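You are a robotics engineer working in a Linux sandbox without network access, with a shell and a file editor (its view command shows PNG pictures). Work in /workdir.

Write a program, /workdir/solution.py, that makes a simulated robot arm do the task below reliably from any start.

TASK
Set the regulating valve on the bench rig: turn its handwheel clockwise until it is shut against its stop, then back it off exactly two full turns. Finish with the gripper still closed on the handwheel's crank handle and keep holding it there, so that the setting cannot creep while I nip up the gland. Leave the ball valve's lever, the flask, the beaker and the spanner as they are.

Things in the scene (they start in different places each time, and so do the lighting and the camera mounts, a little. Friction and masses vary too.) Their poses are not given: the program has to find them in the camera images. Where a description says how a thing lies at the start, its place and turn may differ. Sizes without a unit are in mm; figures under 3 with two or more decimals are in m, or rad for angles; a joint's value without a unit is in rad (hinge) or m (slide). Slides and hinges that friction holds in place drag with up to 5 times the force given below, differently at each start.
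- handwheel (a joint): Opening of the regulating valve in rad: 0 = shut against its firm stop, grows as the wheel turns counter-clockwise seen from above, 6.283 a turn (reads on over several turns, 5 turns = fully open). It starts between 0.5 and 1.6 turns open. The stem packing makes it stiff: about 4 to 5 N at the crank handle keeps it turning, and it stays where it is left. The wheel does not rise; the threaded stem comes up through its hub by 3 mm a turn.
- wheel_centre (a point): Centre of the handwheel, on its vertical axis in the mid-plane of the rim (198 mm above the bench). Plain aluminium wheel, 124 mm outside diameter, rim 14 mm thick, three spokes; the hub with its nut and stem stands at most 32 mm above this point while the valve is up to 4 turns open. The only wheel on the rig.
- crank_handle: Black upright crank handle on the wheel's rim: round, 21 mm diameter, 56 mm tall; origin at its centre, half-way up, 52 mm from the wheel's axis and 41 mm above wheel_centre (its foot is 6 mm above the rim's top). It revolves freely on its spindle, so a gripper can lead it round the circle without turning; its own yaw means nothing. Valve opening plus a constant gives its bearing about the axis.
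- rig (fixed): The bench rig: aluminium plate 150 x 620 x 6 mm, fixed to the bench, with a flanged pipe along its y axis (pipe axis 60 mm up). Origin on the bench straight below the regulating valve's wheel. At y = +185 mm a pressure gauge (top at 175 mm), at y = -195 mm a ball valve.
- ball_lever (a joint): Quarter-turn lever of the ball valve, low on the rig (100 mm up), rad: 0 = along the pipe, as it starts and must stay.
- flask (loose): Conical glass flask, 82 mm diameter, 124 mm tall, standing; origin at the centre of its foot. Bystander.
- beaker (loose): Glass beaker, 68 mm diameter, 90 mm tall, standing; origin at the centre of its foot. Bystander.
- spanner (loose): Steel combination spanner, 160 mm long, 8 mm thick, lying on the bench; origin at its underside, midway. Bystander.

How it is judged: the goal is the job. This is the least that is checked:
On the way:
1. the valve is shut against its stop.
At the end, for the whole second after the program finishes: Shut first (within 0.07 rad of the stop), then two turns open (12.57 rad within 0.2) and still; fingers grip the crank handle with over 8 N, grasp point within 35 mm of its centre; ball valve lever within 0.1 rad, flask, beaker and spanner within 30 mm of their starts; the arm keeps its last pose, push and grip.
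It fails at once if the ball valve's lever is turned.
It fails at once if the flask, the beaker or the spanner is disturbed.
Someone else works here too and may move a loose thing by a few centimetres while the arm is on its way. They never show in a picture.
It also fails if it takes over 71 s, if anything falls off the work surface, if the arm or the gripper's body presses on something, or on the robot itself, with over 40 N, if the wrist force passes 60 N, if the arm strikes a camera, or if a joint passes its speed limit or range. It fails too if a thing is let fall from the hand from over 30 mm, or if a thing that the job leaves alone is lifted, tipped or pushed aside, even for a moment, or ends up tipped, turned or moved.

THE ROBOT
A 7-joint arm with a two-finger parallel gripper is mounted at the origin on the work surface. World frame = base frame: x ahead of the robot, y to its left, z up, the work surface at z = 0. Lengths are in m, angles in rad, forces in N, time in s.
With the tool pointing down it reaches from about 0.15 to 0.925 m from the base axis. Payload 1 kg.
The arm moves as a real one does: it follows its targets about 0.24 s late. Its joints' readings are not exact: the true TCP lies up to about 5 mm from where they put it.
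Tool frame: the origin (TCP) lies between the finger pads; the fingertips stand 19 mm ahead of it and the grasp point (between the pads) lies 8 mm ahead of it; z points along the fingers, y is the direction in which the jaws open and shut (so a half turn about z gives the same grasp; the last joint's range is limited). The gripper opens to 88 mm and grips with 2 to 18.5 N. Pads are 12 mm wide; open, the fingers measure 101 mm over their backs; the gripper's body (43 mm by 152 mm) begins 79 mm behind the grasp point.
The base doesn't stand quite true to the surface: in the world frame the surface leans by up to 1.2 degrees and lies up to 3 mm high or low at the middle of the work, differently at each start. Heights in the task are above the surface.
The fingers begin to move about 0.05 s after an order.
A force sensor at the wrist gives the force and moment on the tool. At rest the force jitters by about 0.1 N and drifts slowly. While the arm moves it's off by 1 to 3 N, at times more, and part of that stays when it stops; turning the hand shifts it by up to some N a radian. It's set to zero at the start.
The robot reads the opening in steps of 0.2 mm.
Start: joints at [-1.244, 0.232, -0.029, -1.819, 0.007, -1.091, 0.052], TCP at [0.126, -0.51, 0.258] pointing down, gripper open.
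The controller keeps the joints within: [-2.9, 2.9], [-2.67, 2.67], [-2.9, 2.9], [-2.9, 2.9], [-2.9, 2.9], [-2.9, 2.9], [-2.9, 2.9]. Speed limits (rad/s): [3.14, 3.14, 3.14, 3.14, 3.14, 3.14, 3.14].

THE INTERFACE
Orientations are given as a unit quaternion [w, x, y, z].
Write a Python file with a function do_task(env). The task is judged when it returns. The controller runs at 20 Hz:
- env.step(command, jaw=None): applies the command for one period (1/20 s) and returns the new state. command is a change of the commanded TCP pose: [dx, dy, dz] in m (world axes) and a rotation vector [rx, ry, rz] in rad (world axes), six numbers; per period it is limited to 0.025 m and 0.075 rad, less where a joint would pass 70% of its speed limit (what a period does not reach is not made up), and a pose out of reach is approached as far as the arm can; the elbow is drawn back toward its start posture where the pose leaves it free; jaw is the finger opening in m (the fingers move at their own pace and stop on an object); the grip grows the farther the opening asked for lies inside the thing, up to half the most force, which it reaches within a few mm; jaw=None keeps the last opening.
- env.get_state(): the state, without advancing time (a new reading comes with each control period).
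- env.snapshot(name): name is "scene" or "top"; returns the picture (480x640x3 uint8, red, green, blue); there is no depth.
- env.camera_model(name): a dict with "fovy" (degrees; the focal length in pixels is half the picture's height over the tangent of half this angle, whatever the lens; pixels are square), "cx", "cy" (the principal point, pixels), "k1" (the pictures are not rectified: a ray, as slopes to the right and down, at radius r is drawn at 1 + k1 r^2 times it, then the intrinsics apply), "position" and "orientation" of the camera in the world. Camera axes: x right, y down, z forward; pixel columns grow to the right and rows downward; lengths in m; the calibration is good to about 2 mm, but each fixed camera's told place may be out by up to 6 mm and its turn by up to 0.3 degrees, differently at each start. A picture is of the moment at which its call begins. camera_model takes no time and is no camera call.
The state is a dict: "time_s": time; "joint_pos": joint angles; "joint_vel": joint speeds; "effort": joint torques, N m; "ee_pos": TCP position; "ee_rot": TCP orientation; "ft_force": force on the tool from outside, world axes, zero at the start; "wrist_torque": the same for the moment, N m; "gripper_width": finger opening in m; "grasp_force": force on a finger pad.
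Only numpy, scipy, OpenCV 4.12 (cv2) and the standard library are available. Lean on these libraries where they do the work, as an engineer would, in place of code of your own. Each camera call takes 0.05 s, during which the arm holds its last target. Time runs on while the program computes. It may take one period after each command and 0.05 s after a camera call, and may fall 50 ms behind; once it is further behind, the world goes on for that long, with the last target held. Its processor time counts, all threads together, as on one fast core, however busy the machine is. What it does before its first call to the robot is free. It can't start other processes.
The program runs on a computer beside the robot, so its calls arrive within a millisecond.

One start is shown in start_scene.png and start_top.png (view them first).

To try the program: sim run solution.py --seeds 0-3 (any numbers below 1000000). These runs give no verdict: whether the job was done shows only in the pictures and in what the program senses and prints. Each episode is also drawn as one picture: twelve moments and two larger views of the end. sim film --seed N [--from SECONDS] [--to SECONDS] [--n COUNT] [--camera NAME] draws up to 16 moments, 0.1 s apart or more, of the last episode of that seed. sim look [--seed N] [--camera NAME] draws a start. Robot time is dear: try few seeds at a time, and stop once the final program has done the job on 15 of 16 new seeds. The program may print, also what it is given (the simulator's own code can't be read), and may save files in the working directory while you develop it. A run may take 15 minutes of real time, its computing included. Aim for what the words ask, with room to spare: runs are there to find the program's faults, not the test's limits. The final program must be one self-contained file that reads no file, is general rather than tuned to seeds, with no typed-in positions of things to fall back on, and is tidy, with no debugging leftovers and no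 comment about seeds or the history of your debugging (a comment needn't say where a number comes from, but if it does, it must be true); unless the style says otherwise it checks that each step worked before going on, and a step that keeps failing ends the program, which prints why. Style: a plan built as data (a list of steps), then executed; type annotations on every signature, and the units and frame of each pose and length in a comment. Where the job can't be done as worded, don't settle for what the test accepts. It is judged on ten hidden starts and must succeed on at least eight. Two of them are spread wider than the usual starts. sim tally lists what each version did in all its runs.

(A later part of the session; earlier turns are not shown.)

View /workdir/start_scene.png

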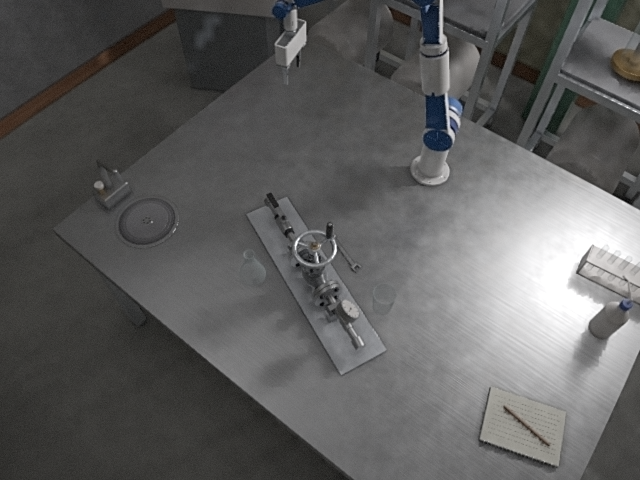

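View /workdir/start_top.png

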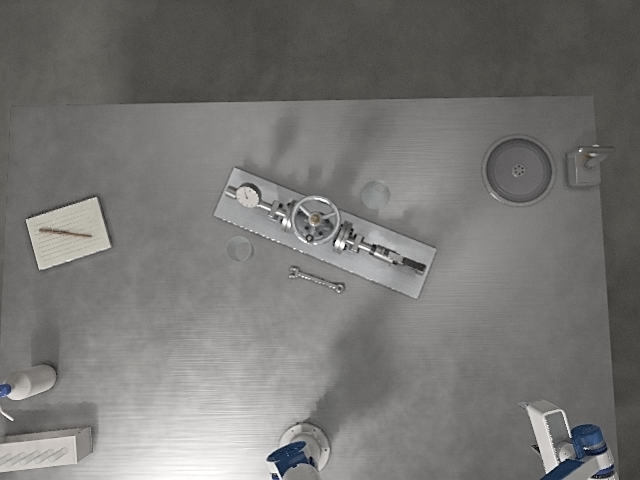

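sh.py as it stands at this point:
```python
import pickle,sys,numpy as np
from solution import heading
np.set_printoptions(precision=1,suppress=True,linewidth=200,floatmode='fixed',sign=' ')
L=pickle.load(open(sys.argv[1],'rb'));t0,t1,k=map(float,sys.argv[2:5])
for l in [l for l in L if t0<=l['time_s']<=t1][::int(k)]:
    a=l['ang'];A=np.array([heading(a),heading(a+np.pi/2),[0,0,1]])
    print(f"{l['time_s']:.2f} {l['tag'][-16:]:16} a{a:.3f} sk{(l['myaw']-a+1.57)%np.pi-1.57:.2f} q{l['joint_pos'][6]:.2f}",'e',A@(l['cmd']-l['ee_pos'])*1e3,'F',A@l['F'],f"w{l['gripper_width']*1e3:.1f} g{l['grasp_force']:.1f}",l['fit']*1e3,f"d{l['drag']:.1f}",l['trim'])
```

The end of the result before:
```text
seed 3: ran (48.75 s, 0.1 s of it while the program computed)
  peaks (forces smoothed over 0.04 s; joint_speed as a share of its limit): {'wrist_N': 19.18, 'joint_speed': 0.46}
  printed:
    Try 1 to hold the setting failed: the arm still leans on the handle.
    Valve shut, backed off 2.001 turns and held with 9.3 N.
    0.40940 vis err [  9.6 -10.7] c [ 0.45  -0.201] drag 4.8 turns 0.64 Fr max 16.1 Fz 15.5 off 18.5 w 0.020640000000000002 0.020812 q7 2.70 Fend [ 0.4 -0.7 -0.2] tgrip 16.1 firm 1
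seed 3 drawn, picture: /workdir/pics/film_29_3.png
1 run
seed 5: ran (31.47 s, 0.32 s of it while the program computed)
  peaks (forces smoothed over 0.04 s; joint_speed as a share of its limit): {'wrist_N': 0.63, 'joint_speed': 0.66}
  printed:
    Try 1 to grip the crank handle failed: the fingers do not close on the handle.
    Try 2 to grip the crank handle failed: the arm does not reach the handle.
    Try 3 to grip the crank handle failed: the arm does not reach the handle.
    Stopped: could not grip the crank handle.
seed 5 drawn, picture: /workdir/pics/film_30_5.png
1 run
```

```bash
cd /workdir; python3 sh.py logs/0.42152.pkl 14 32 6 | cut -c1-110; python3 sh.py logs/0.40940.pkl 5.5 25 4| cut -c1-150;  python3 sh.py logs/0.40940.pkl 41 49 3| cut -c1-150
```

```text
14.03 take_hold/move   a5.556 sk-1.31 q-0.93 e [ 0.2 -0.2  0.3] F [ 0.0 -0.0 -0.5] w50.1 g0.0 [ 483.4  102.2  
14.32 take_hold/move   a5.556 sk-0.90 q-1.32 e [ 0.2 -0.1  0.3] F [-0.0 -0.0  0.0] w50.1 g0.0 [ 483.4  102.2  
14.62 take_hold/move   a5.556 sk-0.48 q-1.74 e [ 0.2 -0.1  0.3] F [-0.0 -0.0 -0.0] w50.1 g0.0 [ 483.4  102.2  
14.93 hold/settle/wait a5.556 sk-0.10 q-2.10 e [ 0.3 -0.2  0.2] F [ 0.0 -0.1 -0.2] w50.1 g0.0 [ 483.4  102.2  
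15.22 take_hold/pinch  a5.556 sk-0.01 q-2.19 e [ 0.5 -0.3  0.2] F [-0.0 -0.0  0.1] w45.1 g0.0 [ 483.4  102.2  
15.53 take_hold/pinch  a5.556 sk-0.00 q-2.20 e [ 0.5  0.2 -0.0] F [-0.0  0.1 -0.4] w33.2 g0.0 [ 483.4  102.2  
15.82 take_hold/pinch  a5.556 sk0.00 q-2.21 e [ 0.2 -0.3  0.2] F [ 0.0  0.0 -0.2] w21.2 g0.0 [ 483.4  102.2   
16.12 take_hold/pinch  a5.556 sk0.00 q-2.21 e [ 0.1 -0.3  0.3] F [-0.0 -0.0 -0.0] w10.5 g0.0 [ 483.4  102.2   
16.43 withdraw/move    a5.556 sk0.00 q-2.21 e [ 0.1 -0.4  3.6] F [-0.0 -0.0 -0.3] w14.1 g0.0 [ 483.4  102.2   
16.73 withdraw/move    a5.556 sk-0.00 q-2.22 e [ 0.1 -0.3 27.2] F [-0.0  0.0 -0.4] w65.5 g0.0 [ 483.4  102.2  
17.02 withdraw/move    a5.556 sk-0.00 q-2.22 e [-0.3 -0.8 21.7] F [ 0.0 -0.1  0.9] w70.0 g0.0 [ 483.4  102.2  
17.32 withdraw/move    a5.556 sk0.00 q-2.22 e [  2.5 -20.0   3.0] F [-0.2  0.1  0.2] w70.0 g0.0 [ 483.4  102.2
17.62 withdraw/move    a5.556 sk0.00 q-2.28 e [  7.1 -56.7   0.2] F [ 0.0  0.0 -0.2] w70.0 g0.0 [ 483.4  102.2
17.93 withdraw/move    a5.556 sk0.00 q-2.43 e [  9.1 -84.2  -0.5] F [-0.0  0.2 -0.7] w70.0 g0.0 [ 483.4  102.2
18.23 withdraw/move    a5.556 sk0.00 q-2.66 e [  9.4 -99.2  -0.7] F [ 0.0  0.1 -0.2] w70.0 g0.0 [ 483.4  102.2
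18.52 withdraw/move    a5.556 sk-0.01 q-2.85 e [  21.0 -133.1    1.0] F [ 0.1 -0.0 -0.9] w70.0 g0.0 [ 483.4  1
18.82 withdraw/move    a5.556 sk-0.01 q-2.88 e [  43.2 -201.7   -0.6] F [-0.0  0.3  0.1] w70.0 g0.0 [ 483.4  1
19.12 withdraw/move    a5.556 sk-0.00 q-2.86 e [  44.2 -200.9   -3.4] F [ 0.0 -0.0 -0.9] w70.0 g0.0 [ 483.4  1
19.43 withdraw/move    a5.556 sk-0.00 q-2.85 e [  39.1 -164.6   -0.5] F [ 0.1 -0.1  0.4] w70.0 g0.0 [ 483.4  1
19.73 withdraw/wait    a5.556 sk-0.01 q-2.85 e [  35.6 -143.0   -0.4] F [ 0.1 -0.0 -0.1] w70.0 g0.0 [ 483.4  1
20.41 straddle/move    a3.456 sk-1.05 q-2.83 e [100.5  97.0  -1.4] F [ 0.0 -0.0 -0.5] w70.0 g0.0 [ 483.4  101.
20.71 straddle/move    a3.456 sk-1.09 q-2.78 e [81.0 77.4 -1.6] F [ 0.1  0.2 -1.1] w70.0 g0.0 [ 483.4  101.5  
21.01 straddle/move    a3.456 sk-1.15 q-2.68 e [63.6 60.2 -2.5] F [ 0.1  0.1  0.3] w70.0 g0.0 [ 483.4  101.5  
21.31 straddle/move    a3.456 sk-1.21 q-2.55 e [51.7 47.9 -3.4] F [-0.0 -0.1  0.8] w70.0 g0.0 [ 483.4  101.5  
21.61 straddle/move    a3.456 sk-1.27 q-2.35 e [46.2 41.0 -2.8] F [ 0.0  0.0  0.4] w70.0 g0.0 [ 483.4  101.5  
21.91 straddle/move    a3.456 sk-1.32 q-2.12 e [45.0 40.5 -1.3] F [ 0.0 -0.0  0.2] w70.0 g0.0 [ 483.4  101.5  
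22.21 straddle/move    a3.456 sk-1.38 q-1.90 e [50.3 45.1 -1.0] F [ 0.0 -0.1  0.3] w70.0 g0.0 [ 483.4  101.5  
22.51 straddle/move    a3.456 sk-1.44 q-1.73 e [62.4 57.3 -0.4] F [-0.0  0.0 -0.2] w70.0 g0.0 [ 483.4  101.5  
22.81 straddle/move    a3.456 sk-1.50 q-1.59 e [ 80.2  76.0   0.5] F [-0.1 -0.1 -0.3] w70.0 g0.0 [ 483.4  101.
23.11 straddle/wait    a3.456 sk-1.56 q-1.49 e [ 99.6  96.7   0.8] F [-0.0 -0.1 -0.7] w70.0 g0.0 [ 483.4  101.
23.41 ddle/settle/wait a3.456 sk1.57 q-1.46 e [103.9 101.0  -0.7] F [ 0.1 -0.0 -0.2] w70.0 g0.0 [ 483.4  101.5
23.71 withdraw/move    a3.456 sk1.57 q-1.46 e [107.7 103.9  -1.0] F [ 0.1  0.0 -0.2] w70.0 g0.0 [ 483.4  101.5
24.01 withdraw/move    a3.456 sk1.57 q-1.47 e [133.1 129.5  -1.3] F [-0.1 -0.0  0.3] w70.0 g0.0 [ 483.4  101.5
24.31 withdraw/move    a3.456 sk1.57 q-1.54 e [157.9 153.3  -1.9] F [-0.1 -0.2 -0.2] w70.0 g0.0 [ 483.4  101.5
24.61 withdraw/move    a3.456 sk1.57 q-1.69 e [173.8 166.5  -2.7] F [-0.1 -0.1 -0.6] w70.0 g0.0 [ 483.4  101.5
24.91 withdraw/move    a3.456 sk1.57 q-1.91 e [179.6 169.8  -2.8] F [-0.1 -0.1 -0.2] w70.0 g0.0 [ 483.4  101.5
25.21 withdraw/move    a3.456 sk1.57 q-2.21 e [173.9 165.0  -1.3] F [ 0.0  0.0  0.0] w70.0 g0.0 [ 483.4  101.5
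25.51 withdraw/move    a3.456 sk1.57 q-2.56 e [157.3 150.7  -0.8] F [ 0.1  0.1 -0.1] w70.0 g0.0 [ 483.4  101.5
25.81 withdraw/move    a3.456 sk1.56 q-2.83 e [127.6 125.9  -1.1] F [ 0.2  0.1 -0.1] w70.0 g0.0 [ 483.4  101.5
26.11 withdraw/wait    a3.456 sk1.56 q-2.89 e [111.1 108.6  -0.2] F [-0.1  0.0  0.0] w70.0 g0.0 [ 483.4  101.5
26.82 straddle/move    a3.456 sk1.56 q-2.89 e [107.5 103.9  -0.2] F [-0.0 -0.1 -0.0] w70.0 g0.0 [ 483.4  102.2
27.12 straddle/move    a3.456 sk1.36 q-2.66 e [88.2 85.6 -0.1] F [ 0.0  0.1  0.1] w70.0 g0.0 [ 483.4  102.2   
27.42 straddle/move    a3.456 sk1.02 q-2.22 e [69.8 66.4 -0.2] F [-0.0  0.1 -0.6] w70.0 g0.0 [ 483.4  102.2   
27.72 straddle/move    a3.456 sk0.68 q-1.68 e [57.6 52.5 -0.4] F [ 0.0  0.1  0.0] w70.0 g0.0 [ 483.4  102.2   
28.02 straddle/move    a3.456 sk0.33 q-1.09 e [51.2 44.2 -0.7] F [ 0.1 -0.0  1.1] w70.0 g0.0 [ 483.4  102.2   
28.32 straddle/move    a3.456 sk-0.02 q-0.47 e [48.7 42.7 -0.4] F [-0.1  0.1  0.0] w70.0 g0.0 [ 483.4  102.2  
28.62 straddle/move    a3.456 sk-0.37 q0.15 e [53.2 46.9 -0.6] F [-0.1  0.1 -0.3] w70.0 g0.0 [ 483.4  102.2   
28.92 straddle/move    a3.456 sk-0.72 q0.73 e [64.1 58.1 -0.7] F [-0.1 -0.0 -0.3] w70.0 g0.0 [ 483.4  102.2   
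29.22 straddle/move    a3.456 sk-1.06 q1.23 e [81.0 77.6 -0.8] F [-0.1 -0.1 -0.2] w70.0 g0.0 [ 483.4  102.2   
29.52 straddle/wait    a3.456 sk-1.41 q1.64 e [101.8  99.6  -0.4] F [-0.1  0.1 -0.5] w70.0 g0.0 [ 483.4  102.2
29.82 ddle/settle/wait a3.456 sk-1.55 q1.79 e [107.7 105.2  -0.4] F [-0.0  0.0  0.1] w70.0 g0.0 [ 483.4  102.2
5.50 take_hold/pinch  a4.284 sk1.57 q-0.03 e [ 0.5 -0.1  0.1] F [ 0.0  0.0 -0.3] w43.2 g0.0 [ 459.9 -212.0    0.0] d0.0 [ 0.0  0.0]
5.70 take_hold/pinch  a4.284 sk1.57 q-0.03 e [ 0.5 -0.2  0.1] F [-0.0 -0.0 -0.2] w35.1 g0.0 [ 459.9 -212.0    0.0] d0.0 [ 0.0  0.0]
5.90 take_hold/pinch  a4.284 sk1.57 q-0.03 e [ 0.5 -0.2  0.0] F [-0.0  0.0 -0.0] w27.2 g0.0 [ 459.9 -212.0    0.0] d0.0 [ 0.0  0.0]
6.10 take_hold/pinch  a4.284 sk1.57 q-0.03 e [ 0.5 -0.2  0.0] F [ 0.0  0.0 -0.1] w19.1 g0.0 [ 459.9 -212.0    0.0] d0.0 [ 0.0  0.0]
6.30 take_hold/pinch  a4.284 sk1.57 q-0.03 e [ 0.5 -0.2  0.0] F [ 0.0 -0.0  0.0] w11.2 g0.0 [ 459.9 -212.0    0.0] d0.0 [ 0.0  0.0]
6.50 take_hold/pinch  a4.284 sk1.57 q-0.03 e [ 0.5 -0.3  0.0] F [-0.0 -0.0 -0.2] w10.0 g0.0 [ 459.9 -212.0    0.0] d0.0 [ 0.0  0.0]
6.70 take_hold/wait   a4.284 sk1.57 q-0.04 e [ 0.5 -0.3  0.0] F [-0.0 -0.0  0.2] w21.5 g0.0 [ 459.9 -212.0    0.0] d0.0 [ 0.0  0.0]
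6.90 take_hold/move   a4.284 sk-1.52 q-0.09 e [ 0.2 -0.3  0.0] F [ 0.1 -0.0 -0.5] w48.7 g0.0 [ 459.9 -212.0    0.0] d0.0 [ 0.0  0.0]
7.10 take_hold/move   a4.284 sk-1.31 q-0.29 e [ 0.2 -1.4  0.2] F [ 0.0  0.0 -0.2] w50.1 g0.0 [ 459.9 -212.0    0.0] d0.0 [ 0.0  0.0]
7.30 take_hold/move   a4.284 sk-1.04 q-0.56 e [ 0.2 -1.4  0.3] F [ 0.0 -0.0 -0.4] w50.1 g0.0 [ 459.9 -212.0    0.0] d0.0 [ 0.0  0.0]
7.50 take_hold/move   a4.284 sk-0.76 q-0.83 e [ 4.4 -1.6  0.5] F [-6.2 -1.6  1.4] w50.1 g2.9 [ 459.9 -212.0    0.0] d0.0 [ 0.0  0.0]
7.70 take_hold/move   a4.284 sk-0.47 q-1.11 e [ 3.9 -0.1  0.7] F [-3.0 -4.7  2.6] w50.1 g2.4 [ 459.9 -212.0    0.0] d0.0 [ 0.0  0.0]
7.90 hold/settle/wait a4.284 sk-0.19 q-1.39 e [ 1.6  0.3  0.8] F [-1.2 -2.9  1.7] w50.1 g1.4 [ 459.9 -212.0    0.0] d0.0 [ 0.0  0.0]
8.10 hold/settle/wait a4.284 sk-0.05 q-1.54 e [ 0.8 -0.4  0.8] F [-0.2 -0.4 -0.3] w50.1 g0.2 [ 459.9 -212.0    0.0] d0.0 [ 0.0  0.0]
8.30 take_hold/pinch  a4.284 sk-0.01 q-1.58 e [-0.3  0.2  0.9] F [ 1.0 -3.9  1.2] w45.2 g2.0 [ 459.9 -212.0    0.0] d0.0 [ 0.0  0.0]
8.50 take_hold/pinch  a4.284 sk-0.00 q-1.59 e [-1.0 -0.7  0.7] F [ 2.5 -3.9 -0.2] w37.2 g2.3 [ 459.9 -212.0    0.0] d0.0 [ 0.0  0.0]
8.70 take_hold/pinch  a4.284 sk-0.00 q-1.59 e [-0.3 -1.4  0.6] F [ 2.3 -3.8 -1.4] w29.2 g2.2 [ 459.9 -212.0    0.0] d0.0 [ 0.0  0.0]
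8.90 take_hold/pinch  a4.284 sk-0.00 q-1.59 e [ 0.6 -1.6  0.5] F [ 2.0 -3.7 -2.4] w21.2 g2.1 [ 459.9 -212.0    0.0] d0.0 [ 0.0  0.0]
9.10 take_hold/pinch  a4.284 sk0.00 q-1.60 e [ 0.7 -2.1  0.5] F [ 2.6  0.4 -6.0] w19.6 g9.3 [ 459.9 -212.0    0.0] d0.0 [ 0.0  0.0]
9.30 take_hold/pinch  a4.284 sk0.00 q-1.60 e [ 0.7 -1.2  0.4] F [ 3.2  5.2 -8.9] w19.6 g9.3 [ 459.9 -212.0    0.0] d0.0 [ 0.0  0.0]
9.50 take_hold/wait   a4.284 sk0.00 q-1.60 e [ 1.3  0.7 -0.6] F [ 0.2  0.3  0.5] w23.6 g0.0 [ 456.0 -210.3    0.0] d0.0 [ 0.0  0.0]
9.70 take_hold/move   a4.284 sk-0.02 q-1.58 e [ 1.6 -0.7 -2.0] F [ 0.3  0.4  0.2] w48.7 g0.0 [ 456.0 -210.3    0.0] d0.0 [ 0.0  0.0]
9.90 take_hold/move   a4.284 sk-0.20 q-1.41 e [ 1.4 -0.8 -1.8] F [ 0.2  0.3  0.6] w50.1 g0.0 [ 456.0 -210.3    0.0] d0.0 [ 0.0  0.0]
10.10 take_hold/move   a4.284 sk-0.46 q-1.15 e [ 1.4 -0.8 -1.8] F [ 0.2  0.3 -0.0] w50.1 g0.0 [ 456.0 -210.3    0.0] d0.0 [ 0.0  0.0]
10.30 take_hold/move   a4.284 sk-0.74 q-0.88 e [ 1.4 -0.8 -1.7] F [ 0.1  0.1  0.5] w50.1 g0.0 [ 456.0 -210.3    0.0] d0.0 [ 0.0  0.0]
10.50 take_hold/move   a4.284 sk-1.02 q-0.61 e [ 1.4 -0.8 -1.7] F [ 0.1  0.1  0.8] w50.1 g0.0 [ 456.0 -210.3    0.0] d0.0 [ 0.0  0.0]
10.70 hold/settle/wait a4.284 sk-1.31 q-0.33 e [ 1.4 -0.8 -1.7] F [ 0.1  0.0 -0.1] w50.1 g0.0 [ 456.0 -210.3    0.0] d0.0 [ 0.0  0.0]
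10.90 hold/settle/wait a4.284 sk-1.50 q-0.14 e [ 1.4 -0.8 -1.7] F [ 0.0 -0.0 -0.2] w50.1 g0.0 [ 456.0 -210.3    0.0] d0.0 [ 0.0  0.0]
11.10 take_hold/pinch  a4.284 sk-1.55 q-0.09 e [ 1.4 -0.8 -1.5] F [-0.0 -0.0  0.0] w47.0 g0.0 [ 456.0 -210.3    0.0] d0.0 [ 0.0  0.0]
11.30 take_hold/pinch  a4.284 sk-1.57 q-0.07 e [ 0.4 -0.9 -1.1] F [ 0.0 -0.0 -0.3] w39.2 g0.0 [ 456.0 -210.3    0.0] d0.0 [ 0.0  0.0]
11.50 take_hold/pinch  a4.284 sk-1.57 q-0.07 e [ 2.2 -1.6 -0.9] F [-5.2 -0.4  3.7] w31.1 g2.2 [ 456.0 -210.3    0.0] d0.0 [ 0.0  0.0]
11.70 take_hold/pinch  a4.284 sk-1.56 q-0.06 e [ 1.4 -2.5 -0.9] F [-8.1 -0.1  5.4] w23.2 g3.6 [ 456.0 -210.3    0.0] d0.0 [ 0.0  0.0]
11.90 take_hold/pinch  a4.284 sk-1.57 q-0.06 e [-2.3 -2.6 -0.9] F [-4.7  1.0  4.0] w20.6 g9.3 [ 456.0 -210.3    0.0] d0.0 [ 0.0  0.0]
12.10 take_hold/pinch  a4.284 sk1.57 q-0.05 e [-4.5 -2.3 -0.9] F [-0.6  4.7  3.0] w20.6 g9.3 [ 456.0 -210.3    0.0] d0.0 [ 0.0  0.0]
12.30 take_hold/wait   a4.284 sk1.57 q-0.04 e [-4.2 -1.4 -0.9] F [ 3.3  5.2  2.8] w20.6 g9.3 [ 459.5 -202.5    0.0] d0.0 [ 0.0  0.0]
12.50 take_hold/move   a4.284 sk-1.57 q-0.04 e [ 0.1  2.1  2.1] F [-0.0  0.0  0.1] w46.8 g0.0 [ 459.5 -202.5    0.0] d0.0 [ 0.0  0.0]
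12.70 take_hold/move   a4.284 sk-1.43 q-0.18 e [ 1.3  1.1  1.2] F [ 0.0  0.0 -0.0] w49.9 g0.0 [ 459.5 -202.5    0.0] d0.0 [ 0.0  0.0]
12.90 take_hold/move   a4.284 sk-1.18 q-0.42 e [ 1.9  1.1  1.2] F [ 0.0  0.0 -0.1] w50.1 g0.0 [ 459.5 -202.5    0.0] d0.0 [ 0.0  0.0]
13.10 take_hold/move   a4.284 sk-0.90 q-0.69 e [ 2.0  1.1  1.2] F [ 0.1  0.1  0.2] w50.1 g0.0 [ 459.5 -202.5    0.0] d0.0 [ 0.0  0.0]
13.30 take_hold/move   a4.284 sk-0.62 q-0.97 e [ 1.8  1.1  1.2] F [ 0.1  0.2  0.2] w50.1 g0.0 [ 459.5 -202.5    0.0] d0.0 [ 0.0  0.0]
13.50 take_hold/move   a4.284 sk-0.33 q-1.25 e [ 1.3  1.1  1.2] F [ 0.2  0.3  0.0] w50.1 g0.0 [ 459.5 -202.5    0.0] d0.0 [ 0.0  0.0]
13.70 hold/settle/wait a4.284 sk-0.10 q-1.48 e [ 0.9  1.1  1.2] F [ 0.1  0.1  0.6] w50.1 g0.0 [ 459.5 -202.5    0.0] d0.0 [ 0.0  0.0]
13.90 take_hold/pinch  a4.284 sk-0.02 q-1.56 e [ 0.8  1.0  1.2] F [ 0.1  0.0 -0.0] w48.7 g0.0 [ 459.5 -202.5    0.0] d0.0 [ 0.0  0.0]
14.10 take_hold/pinch  a4.284 sk-0.00 q-1.58 e [ 0.6  1.1  1.0] F [ 0.1  0.0  0.2] w41.1 g0.0 [ 459.5 -202.5    0.0] d0.0 [ 0.0  0.0]
14.30 take_hold/pinch  a4.284 sk-0.00 q-1.58 e [ 0.4  0.3 -0.3] F [ 0.1  0.1  0.0] w33.2 g0.0 [ 459.5 -202.5    0.0] d0.0 [ 0.0  0.0]
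14.50 take_hold/pinch  a4.284 sk-0.00 q-1.59 e [ 0.5 -0.0 -0.4] F [ 0.0  0.1 -0.1] w25.1 g0.0 [ 459.5 -202.5    0.0] d0.0 [ 0.0  0.0]
14.70 take_hold/pinch  a4.284 sk-0.00 q-1.59 e [ 0.4 -0.0 -0.2] F [-0.3 -4.0  3.5] w20.6 g9.2 [ 459.5 -202.5    0.0] d0.0 [ 0.0  0.0]
14.90 take_hold/pinch  a4.284 sk-0.00 q-1.59 e [ 0.4 -1.6 -0.2] F [-0.2 -4.3  2.9] w20.6 g9.2 [ 459.5 -202.5    0.0] d0.0 [ 0.0  0.0]
15.10 take_hold/pinch  a4.284 sk0.00 q-1.59 e [ 0.4 -3.2 -0.2] F [-0.2 -3.4  4.3] w20.6 g9.2 [ 459.5 -202.5    0.0] d0.0 [ 0.0  0.0]
15.30 l_drag/lead/lead a4.282 sk0.00 q-1.59 e [ 0.2 -2.7 -1.5] F [ 0.5 -0.3  3.9] w20.6 g9.2 [ 458.9 -201.8   -0.0] d0.0 [ 0.0  0.0]
15.50 l_drag/lead/lead a4.280 sk0.00 q-1.59 e [ 0.3 -3.8 -1.9] F [ 1.0  2.7  4.4] w20.6 g9.2 [ 458.9 -201.8   -0.0] d0.0 [ 0.0  0.0]
15.70 l_drag/lead/lead a4.271 sk0.01 q-1.59 e [ 0.2 -4.4 -2.3] F [ 1.3  4.5  6.2] w20.6 g9.2 [ 458.9 -201.8   -0.0] d0.0 [ 0.0  0.0]
15.90 l_drag/lead/lead a4.253 sk0.02 q-1.58 e [ 0.0 -5.5 -2.8] F [ 1.4  4.6  7.0] w20.6 g9.2 [ 458.5 -201.7   -0.0] d0.0 [ 0.0  0.0]
16.10 shut/turn/stroke a4.238 sk0.02 q-1.57 e [-0.2 -5.3 -1.2] F [ 1.6  4.5  6.8] w20.6 g9.2 [ 457.6 -201.3    0.0] d4.5 [ 0.1  0.4]
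16.30 shut/turn/stroke a4.219 sk-0.01 q-1.53 e [ -1.4 -14.0  -0.8] F [ 2.1  5.0  5.5] w20.6 g9.2 [ 456.2 -200.7    0.1] d4.5 [ 0.8  1.6]
16.50 shut/turn/stroke a4.110 sk-0.03 q-1.40 e [ -3.8 -20.0  -0.4] F [ 2.3  5.0  3.7] w20.6 g9.2 [ 452.9 -199.1    0.1] d4.6 [ 1.7  2.5]
16.70 shut/turn/stroke a3.838 sk0.04 q-1.19 e [ -2.9 -18.2  -0.2] F [ 0.2  4.9  3.7] w20.6 g9.2 [ 451.6 -198.4    0.1] d4.7 [ 2.3  3.2]
16.90 shut/turn/stroke a3.545 sk0.10 q-0.94 e [ -2.8 -16.6   0.2] F [-1.7  4.6  1.8] w20.6 g9.2 [ 451.8 -198.5    0.1] d4.7 [ 1.9  3.6]
17.10 shut/turn/stroke a3.281 sk0.13 q-0.67 e [ -3.3 -16.4   0.7] F [-2.1  4.4  1.8] w20.6 g9.3 [ 451.8 -198.8   -0.1] d4.7 [ 1.0  4.0]
17.30 shut/turn/stroke a3.027 sk0.14 q-0.40 e [ -3.5 -16.5   1.3] F [-1.7  4.3  0.9] w20.6 g9.3 [ 451.6 -199.1   -0.4] d4.6 [ 0.1  4.3]
17.50 shut/turn/stroke a2.779 sk0.15 q-0.14 e [ -3.5 -16.5   1.9] F [-2.6  4.1  0.6] w20.6 g9.3 [ 451.4 -199.3   -0.7] d4.5 [-0.7  4.4]
17.70 shut/turn/stroke a2.548 sk0.14 q0.13 e [ -4.5 -16.7   2.5] F [-5.5  3.8 -2.5] w20.6 g9.3 [ 451.3 -199.4   -0.8] d4.4 [-2.7  4.1]
17.90 shut/turn/stroke a2.343 sk0.10 q0.39 e [ -6.2 -17.1   2.8] F [-2.0  3.6 -0.8] w20.6 g9.3 [ 451.3 -199.4   -0.9] d4.2 [-4.6  3.8]
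18.10 shut/turn/stroke a2.129 sk0.08 q0.64 e [ -0.1 -19.2   0.3] F [ 2.3  3.8  2.5] w20.6 g9.3 [ 451.2 -199.5    1.0] d4.1 [ 0.0  0.0]
18.30 shut/turn/stroke a1.828 sk0.14 q0.90 e [  6.0 -12.7   0.3] F [-5.7  3.6  2.7] w20.6 g9.3 [ 447.8 -200.7    6.0] d4.0 [ 0.0  0.0]
18.50 shut/turn/stroke a1.604 sk0.16 q1.11 e [ 9.5 -0.3  0.2] F [-11.2   1.8   2.2] w20.6 g9.3 [ 442.6 -202.0    9.8] d3.7 [ 0.0  0.0]
18.70 shut/turn/stroke a1.512 sk0.15 q1.22 e [11.8 -4.3 -0.0] F [-15.1  -6.0  -4.1] w20.6 g9.2 [ 437.7 -202.9   13.7] d2.9 [ 0.0  0.0]
18.90 shut/turn/stroke a1.437 sk0.09 q1.35 e [ 6.1 -7.1 -0.3] F [-15.2  -1.2   1.2] w20.6 g9.2 [ 433.4 -203.6   13.8] d1.5 [-3.2 -0.2]
19.10 shut/turn/stroke a1.359 sk0.05 q1.46 e [-3.7 -8.4 -0.2] F [-5.2  2.8  6.6] w20.6 g9.3 [ 430.8 -203.9   11.4] d1.2 [-7.9  0.5]
19.30 shut/turn/stroke a1.267 sk0.03 q1.56 e [ -7.9 -10.8   0.3] F [  4.4   6.7  10.3] w20.6 g9.3 [ 429.5 -204.0   10.1] d1.8 [-8.5  2.2]
19.50 shut/turn/stroke a1.168 sk0.02 q1.67 e [ -8.0 -13.4   1.3] F [ 9.8  9.0  9.8] w20.8 g9.3 [ 429.1 -204.0    9.6] d3.0 [-5.9  4.3]
19.70 shut/turn/stroke a1.057 sk0.01 q1.79 e [ -6.3 -15.3   2.3] F [ 9.8  8.4  6.9] w20.8 g9.3 [ 429.3 -204.0    9.9] d4.1 [-1.9  6.1]
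19.90 shut/turn/stroke a0.945 sk0.00 q1.90 e [ -4.3 -16.6   3.1] F [ 7.8  7.0  3.5] w20.6 g9.3 [ 430.0 -204.1   10.6] d4.8 [ 1.6  7.2]
20.10 shut/turn/stroke a0.833 sk-0.01 q2.02 e [ -2.7 -17.4   3.7] F [ 5.6  6.0 -0.2] w20.6 g9.2 [ 430.9 -204.3   11.5] d5.2 [ 4.3  7.6]
20.30 shut/turn/stroke a0.721 sk-0.02 q2.13 e [ -1.6 -18.1   3.9] F [ 2.7  5.2 -1.4] w20.6 g9.2 [ 431.8 -204.6   12.6] d5.3 [ 6.1  7.5]
20.50 shut/turn/stroke a0.608 sk-0.02 q2.24 e [ -1.0 -18.5   4.0] F [ 1.2  5.0 -0.8] w20.6 g9.2 [ 432.8 -205.0   13.7] d5.3 [ 6.9  7.2]
20.70 shut/turn/stroke a0.489 sk-0.03 q2.35 e [ -0.4 -18.7   3.9] F [ 0.1  5.1 -1.3] w20.6 g9.2 [ 433.5 -205.4   14.7] d5.2 [ 7.1  7.0]
20.90 shut/turn/stroke a0.365 sk-0.02 q2.45 e [  0.2 -18.7   3.8] F [-1.1  5.3 -0.4] w20.6 g9.2 [ 434.1 -205.7   15.5] d5.2 [ 6.9  6.8]
21.10 shut/turn/stroke a0.237 sk-0.01 q2.55 e [  1.0 -18.3   3.6] F [-4.0 12.0  4.4] w20.6 g9.2 [ 434.5 -206.0   16.1] d5.3 [ 6.2  6.8]
21.30 stands_firm/lead a0.233 sk-0.05 q2.59 e [ 1.9 -7.6  4.1] F [-4.9 14.1  4.6] w20.8 g9.2 [ 434.8 -206.2   16.7] d5.3 [ 5.8  7.0]
21.50 stands_firm/lead a0.238 sk-0.02 q2.56 e [ 2.8 -6.8  3.9] F [-3.8  9.1  2.2] w20.6 g9.2 [ 435.0 -206.4   17.1] d5.3 [ 5.8  7.0]
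21.70 stands_firm/lead a0.241 sk-0.01 q2.55 e [ 3.2 -7.0  4.0] F [-4.2  8.1  2.1] w20.6 g9.2 [ 435.1 -206.5   17.5] d5.3 [ 5.8  7.0]
21.90 stands_firm/lead a0.242 sk-0.00 q2.55 e [ 3.4 -7.3  4.1] F [-5.4  8.7  2.7] w20.6 g9.2 [ 435.2 -206.5   17.8] d5.3 [ 5.8  7.0]
22.10 stands_firm/lead a0.243 sk0.00 q2.55 e [ 3.7 -7.3  4.1] F [-6.2  9.4  3.5] w20.6 g9.2 [ 435.3 -206.5   18.0] d5.3 [ 5.8  7.0]
22.30 _off/turn/stroke a0.246 sk0.00 q2.56 e [  4.9  14.0   1.5] F [-4.1 -1.4  0.4] w20.6 g9.2 [ 435.3 -206.5   18.2] d5.3 [ 4.0  7.4]
22.50 _off/turn/stroke a0.322 sk-0.01 q2.51 e [  0.9  22.4   0.8] F [-3.6 -4.7 -0.3] w20.6 g9.2 [ 435.3 -206.5   18.4] d5.2 [ 2.6  7.2]
22.70 _off/turn/stroke a0.534 sk-0.05 q2.37 e [-1.0 21.8  0.3] F [-4.5 -5.3  0.8] w20.6 g9.2 [ 435.4 -206.5   18.5] d5.1 [ 0.9  7.3]
22.90 _off/turn/stroke a0.767 sk-0.06 q2.17 e [-2.4 20.9  0.0] F [-5.1 -6.0 -0.5] w20.6 g9.2 [ 435.4 -206.6   18.4] d5.1 [-1.1  7.3]
23.10 _off/turn/stroke a1.004 sk-0.06 q1.95 e [-4.0 20.1  0.1] F [-5.7 -6.8 -2.0] w20.6 g9.2 [ 435.6 -206.9   17.8] d5.3 [-3.4  7.2]
23.30 _off/turn/stroke a1.256 sk-0.07 q1.71 e [-5.7 19.5  0.4] F [-6.6 -7.7 -4.3] w20.6 g9.2 [ 436.1 -207.4   16.7] d5.6 [-6.0  6.7]
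23.50 _off/turn/stroke a1.523 sk-0.09 q1.45 e [-7.2 19.3  1.1] F [-7.4 -8.4 -7.4] w20.6 g9.2 [ 437.2 -208.1   15.0] d5.9 [-9.0  5.7]
23.70 _off/turn/stroke a1.802 sk-0.13 q1.19 e [-8.3 19.9  2.0] F [ -9.5  -8.7 -10.0] w20.6 g9.2 [ 438.7 -208.7   12.7] d6.3 [-12.4   4.1]
23.90 _off/turn/stroke a2.070 sk-0.15 q0.91 e [-8.9 20.6  3.2] F [ -9.3  -8.5 -12.0] w20.6 g9.2 [ 440.4 -208.9   10.3] d6.6 [-16.4   1.8]
24.10 _off/turn/stroke a2.336 sk-0.17 q0.64 e [-8.2 19.9  4.4] F [ -8.8  -7.9 -13.5] w20.6 g9.2 [ 442.2 -208.7    7.9] d6.8 [-20.2  -0.7]
24.30 _off/turn/stroke a2.579 sk-0.17 q0.37 e [-8.8 18.1  5.2] F [ -8.8  -7.2 -14.9] w20.6 g9.2 [ 443.7 -208.2    5.6] d6.9 [-24.2  -3.6]
24.50 _off/turn/stroke a2.790 sk-0.15 q0.11 e [-10.5  14.9   5.5] F [-3.1 -5.2 -9.8] w20.6 g9.2 [ 444.8 -207.4    3.6] d6.7 [-27.0  -6.3]
24.70 _off/turn/stroke a2.998 sk-0.12 q-0.14 e [-12.8  11.5   4.8] F [ 3.9 -3.4 -3.9] w20.6 g9.2 [ 445.7 -206.6    1.9] d6.3 [-27.4  -7.9]
24.90 _off/turn/stroke a3.188 sk-0.08 q-0.39 e [-14.8  10.3   3.3] F [11.7 -2.4  2.6] w20.6 g9.2 [ 446.2 -205.9    0.5] d5.7 [-24.7  -8.3]
41.00 _off/turn/stroke a11.740 sk0.02 q0.32 e [-0.9  5.6  1.0] F [-1.3 -1.6  1.3] w20.8 g9.3 [ 450.0 -201.8    0.0] d4.0 [ 0.0  0.0]
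41.15 _off/turn/stroke a11.746 sk0.01 q0.34 e [-1.6 11.5  0.8] F [-0.9 -4.6 -0.1] w20.8 g9.3 [ 450.0 -201.8    0.2] d4.0 [-0.5  0.2]
41.30 _off/turn/stroke a11.826 sk-0.03 q0.31 e [-2.5 15.5  0.6] F [ 2.3 -4.7 -0.6] w20.8 g9.2 [ 450.0 -201.8    0.2] d4.1 [-0.3  0.1]
41.45 _off/turn/stroke a11.986 sk-0.09 q0.24 e [-2.8 17.0  0.4] F [ 0.7 -4.9 -2.1] w20.8 g9.2 [ 450.0 -201.8    0.3] d4.2 [ 0.3 -0.0]
41.60 _off/turn/stroke a12.178 sk-0.13 q0.12 e [-2.6 16.6 -0.0] F [-0.0 -5.0 -1.1] w20.8 g9.2 [ 450.0 -201.8    0.6] d4.3 [ 0.3 -0.3]
41.75 _off/turn/stroke a12.359 sk-0.15 q-0.02 e [-2.6 16.7 -0.4] F [-1.2 -5.1 -0.5] w20.8 g9.2 [ 450.0 -201.7    0.8] d4.4 [ 0.0 -0.5]
41.90 _off/turn/stroke a12.533 sk-0.14 q-0.17 e [-2.7 15.9 -0.9] F [-1.8 -5.3  0.6] w20.8 g9.2 [ 450.1 -201.6    1.1] d4.5 [-0.5 -0.5]
42.05 _off/turn/stroke a12.700 sk-0.14 q-0.32 e [-1.9 10.0 -1.1] F [-2.3 -5.1  1.0] w20.8 g9.2 [ 450.1 -201.5    1.3] d4.6 [-1.1 -0.4]
42.20 _off/turn/stroke a12.817 sk-0.12 q-0.44 e [-1.5  2.6 -1.3] F [-2.3 -4.9  0.4] w20.8 g9.2 [ 450.2 -201.4    1.5] d4.6 [-1.9 -0.3]
42.35 ck_off/lead/lead a12.854 sk-0.08 q-0.50 e [-3.4 -6.1  0.1] F [-1.9 -3.0  1.4] w20.8 g9.2 [ 450.2 -201.4    1.7] d4.6 [-1.9 -0.3]
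42.50 ck_off/lead/lead a12.850 sk-0.05 q-0.54 e [-3.1 -5.7  0.0] F [ 0.9  1.1  0.5] w20.8 g9.2 [ 450.2 -201.3    1.8] d4.6 [-1.9 -0.3]
42.65 ck_off/lead/lead a12.848 sk-0.04 q-0.55 e [-2.9 -5.0  0.0] F [ 0.9  3.9  1.7] w20.8 g9.2 [ 450.2 -201.3    1.9] d4.6 [-1.9 -0.3]
42.80 ck_off/lead/lead a12.824 sk-0.01 q-0.55 e [-2.3 -2.0 -0.3] F [ 1.4  3.9  1.4] w20.8 g9.2 [ 450.2 -201.3    2.0] d4.6 [-1.9 -0.3]
42.95 regrip           a12.813 sk-0.00 q-0.55 e [-2.3  0.1  0.1] F [ 2.4  4.0  0.8] w20.8 g9.2 [ 450.2 -201.3    2.0] d4.6 [-1.9 -0.3]
43.10 grip/settle/wait a12.812 sk-0.00 q-0.55 e [ 0.0  2.9  0.1] F [ 0.0 -0.1 -0.1] w32.3 g0.0 [ 450.2 -201.3    2.1] d4.6 [-1.9 -0.3]
43.25 grip/settle/wait a12.812 sk-0.01 q-0.55 e [ 0.8  2.7  0.4] F [ 0.0 -0.0  0.4] w39.7 g0.0 [ 450.2 -201.3    2.1] d4.6 [-1.9 -0.3]
43.40 grip/settle/wait a12.812 sk-0.01 q-0.55 e [ 1.1  2.3  0.1] F [ 0.0  0.0  0.5] w39.9 g0.0 [ 450.2 -201.3    2.1] d4.6 [-1.9 -0.3]
43.55 grip/settle/wait a12.812 sk-0.00 q-0.55 e [ 0.7  1.5 -0.0] F [ 0.0  0.0  0.2] w40.1 g0.0 [ 450.2 -201.3    2.1] d4.6 [-1.9 -0.3]
43.70 grip/settle/wait a12.812 sk-0.00 q-0.55 e [-0.0  0.5 -0.0] F [-0.0 -0.0  0.0] w40.1 g0.0 [ 450.2 -201.3    2.1] d4.6 [-1.9 -0.3]
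43.85 grip/settle/wait a12.812 sk-0.00 q-0.55 e [-0.4  0.1 -0.0] F [-0.0  0.0  0.4] w40.1 g0.0 [ 450.2 -201.3    2.1] d4.6 [-1.9 -0.3]
44.00 grip/settle/wait a12.812 sk-0.00 q-0.55 e [-0.5 -0.1 -0.0] F [-0.0  0.0  0.2] w40.1 g0.0 [ 450.2 -201.3    2.1] d4.6 [-1.9 -0.3]
44.15 regrip/wait      a12.812 sk-0.00 q-0.55 e [-0.5 -0.2  0.0] F [-0.0  0.0  0.1] w28.4 g0.0 [ 450.2 -201.3    2.1] d4.6 [-1.9 -0.3]
44.30 hold/wait        a12.812 sk0.00 q-0.55 e [-0.5  0.0 -0.0] F [ 0.5 -1.9 -0.8] w20.6 g9.3 [ 450.2 -201.3    0.0] d4.6 [ 0.0  0.0]
44.45 hold/wait        a12.812 sk0.00 q-0.55 e [-0.5  0.0 -0.0] F [ 0.7 -1.8 -0.7] w20.6 g9.3 [ 450.2 -201.3    0.0] d4.6 [ 0.0  0.0]
44.60 hold/wait        a12.812 sk0.00 q-0.55 e [-0.5  0.0 -0.0] F [ 0.5 -2.1 -0.6] w20.6 g9.3 [ 450.2 -201.3    0.0] d4.6 [ 0.0  0.0]
44.75 hold/wait        a12.812 sk0.00 q-0.55 e [-0.5 -0.0 -0.0] F [ 0.8 -2.5 -0.9] w20.6 g9.3 [ 450.2 -201.3    0.0] d4.6 [ 0.0  0.0]
44.90 hold/wait        a12.812 sk0.00 q-0.55 e [-0.5 -0.0 -0.0] F [ 1.0 -2.9 -1.1] w20.6 g9.2 [ 450.2 -201.3    0.0] d4.6 [ 0.0  0.0]
45.05 _off/turn/stroke a12.813 sk-0.00 q-0.55 e [-1.1 -5.3  0.8] F [ 1.1 -3.2 -1.0] w20.6 g9.2 [ 450.2 -201.3    0.5] d4.6 [ 0.0  0.0]
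45.20 regrip           a12.813 sk0.00 q-0.56 e [-0.5  0.0 -0.1] F [ 1.9 -2.8 -3.3] w20.6 g9.2 [ 450.2 -201.3    0.5] d4.6 [ 0.1 -0.0]
45.35 regrip/move      a12.811 sk0.00 q-0.55 e [-0.5  0.0 -0.1] F [ 1.4 -2.0 -2.7] w20.6 g9.2 [ 450.2 -201.3    0.5] d4.6 [ 0.1 -0.0]
45.50 grip/settle/wait a12.811 sk-0.00 q-0.55 e [-0.6 -0.4 -0.1] F [ 0.0  0.0  0.4] w37.3 g0.0 [ 450.2 -201.3    0.5] d4.6 [ 0.1 -0.0]
45.65 grip/settle/wait a12.811 sk-0.00 q-0.55 e [-0.8 -0.1 -0.1] F [ 0.0 -0.0  0.0] w39.9 g0.0 [ 450.2 -201.3    0.5] d4.6 [ 0.1 -0.0]
45.80 grip/settle/wait a12.811 sk-0.00 q-0.55 e [-0.8 -0.0 -0.0] F [ 0.0  0.0 -0.0] w40.1 g0.0 [ 450.2 -201.3    0.5] d4.6 [ 0.1 -0.0]
45.95 grip/settle/wait a12.811 sk-0.00 q-0.55 e [-0.6 -0.2  0.2] F [-0.0 -0.0  0.0] w40.1 g0.0 [ 450.2 -201.3    0.5] d4.6 [ 0.1 -0.0]
46.10 grip/settle/wait a12.811 sk-0.00 q-0.55 e [-0.5 -0.2 -0.0] F [-0.0 -0.0 -0.0] w40.1 g0.0 [ 450.2 -201.3    0.5] d4.6 [ 0.1 -0.0]
46.25 grip/settle/wait a12.811 sk-0.00 q-0.55 e [-0.5 -0.2 -0.0] F [ 0.0  0.0 -0.2] w40.1 g0.0 [ 450.2 -201.3    0.5] d4.6 [ 0.1 -0.0]
46.40 regrip/wait      a12.811 sk-0.00 q-0.55 e [-0.5 -0.2 -0.0] F [-0.0  0.0 -0.2] w40.1 g0.0 [ 450.2 -201.3    0.5] d4.6 [ 0.1 -0.0]
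46.55 regrip/wait      a12.811 sk-0.00 q-0.55 e [-0.5 -0.1 -0.0] F [-0.1 -1.0 -1.0] w20.6 g8.9 [ 450.2 -201.3    0.5] d4.6 [ 0.1 -0.0]
46.70 hold/wait        a12.811 sk-0.00 q-0.55 e [-0.5 -0.0 -0.0] F [ 0.4 -0.2  0.1] w20.6 g9.3 [ 450.2 -201.3    0.0] d4.6 [ 0.0  0.0]
46.85 hold/wait        a12.811 sk-0.00 q-0.55 e [-0.5 -0.0 -0.0] F [ 0.4 -0.2 -0.3] w20.6 g9.3 [ 450.2 -201.3    0.0] d4.6 [ 0.0  0.0]
47.00 hold/wait        a12.811 sk-0.00 q-0.55 e [-0.5 -0.0 -0.0] F [ 0.3 -0.4 -0.1] w20.6 g9.3 [ 450.2 -201.3    0.0] d4.6 [ 0.0  0.0]
47.15 hold/wait        a12.811 sk-0.00 q-0.55 e [-0.5 -0.1 -0.0] F [ 0.2 -0.5 -0.5] w20.6 g9.3 [ 450.2 -201.3    0.0] d4.6 [ 0.0  0.0]
47.30 hold/wait        a12.811 sk-0.00 q-0.55 e [-0.5 -0.0 -0.0] F [ 0.2 -0.7 -0.4] w20.6 g9.3 [ 450.2 -201.3    0.0] d4.6 [ 0.0  0.0]
```

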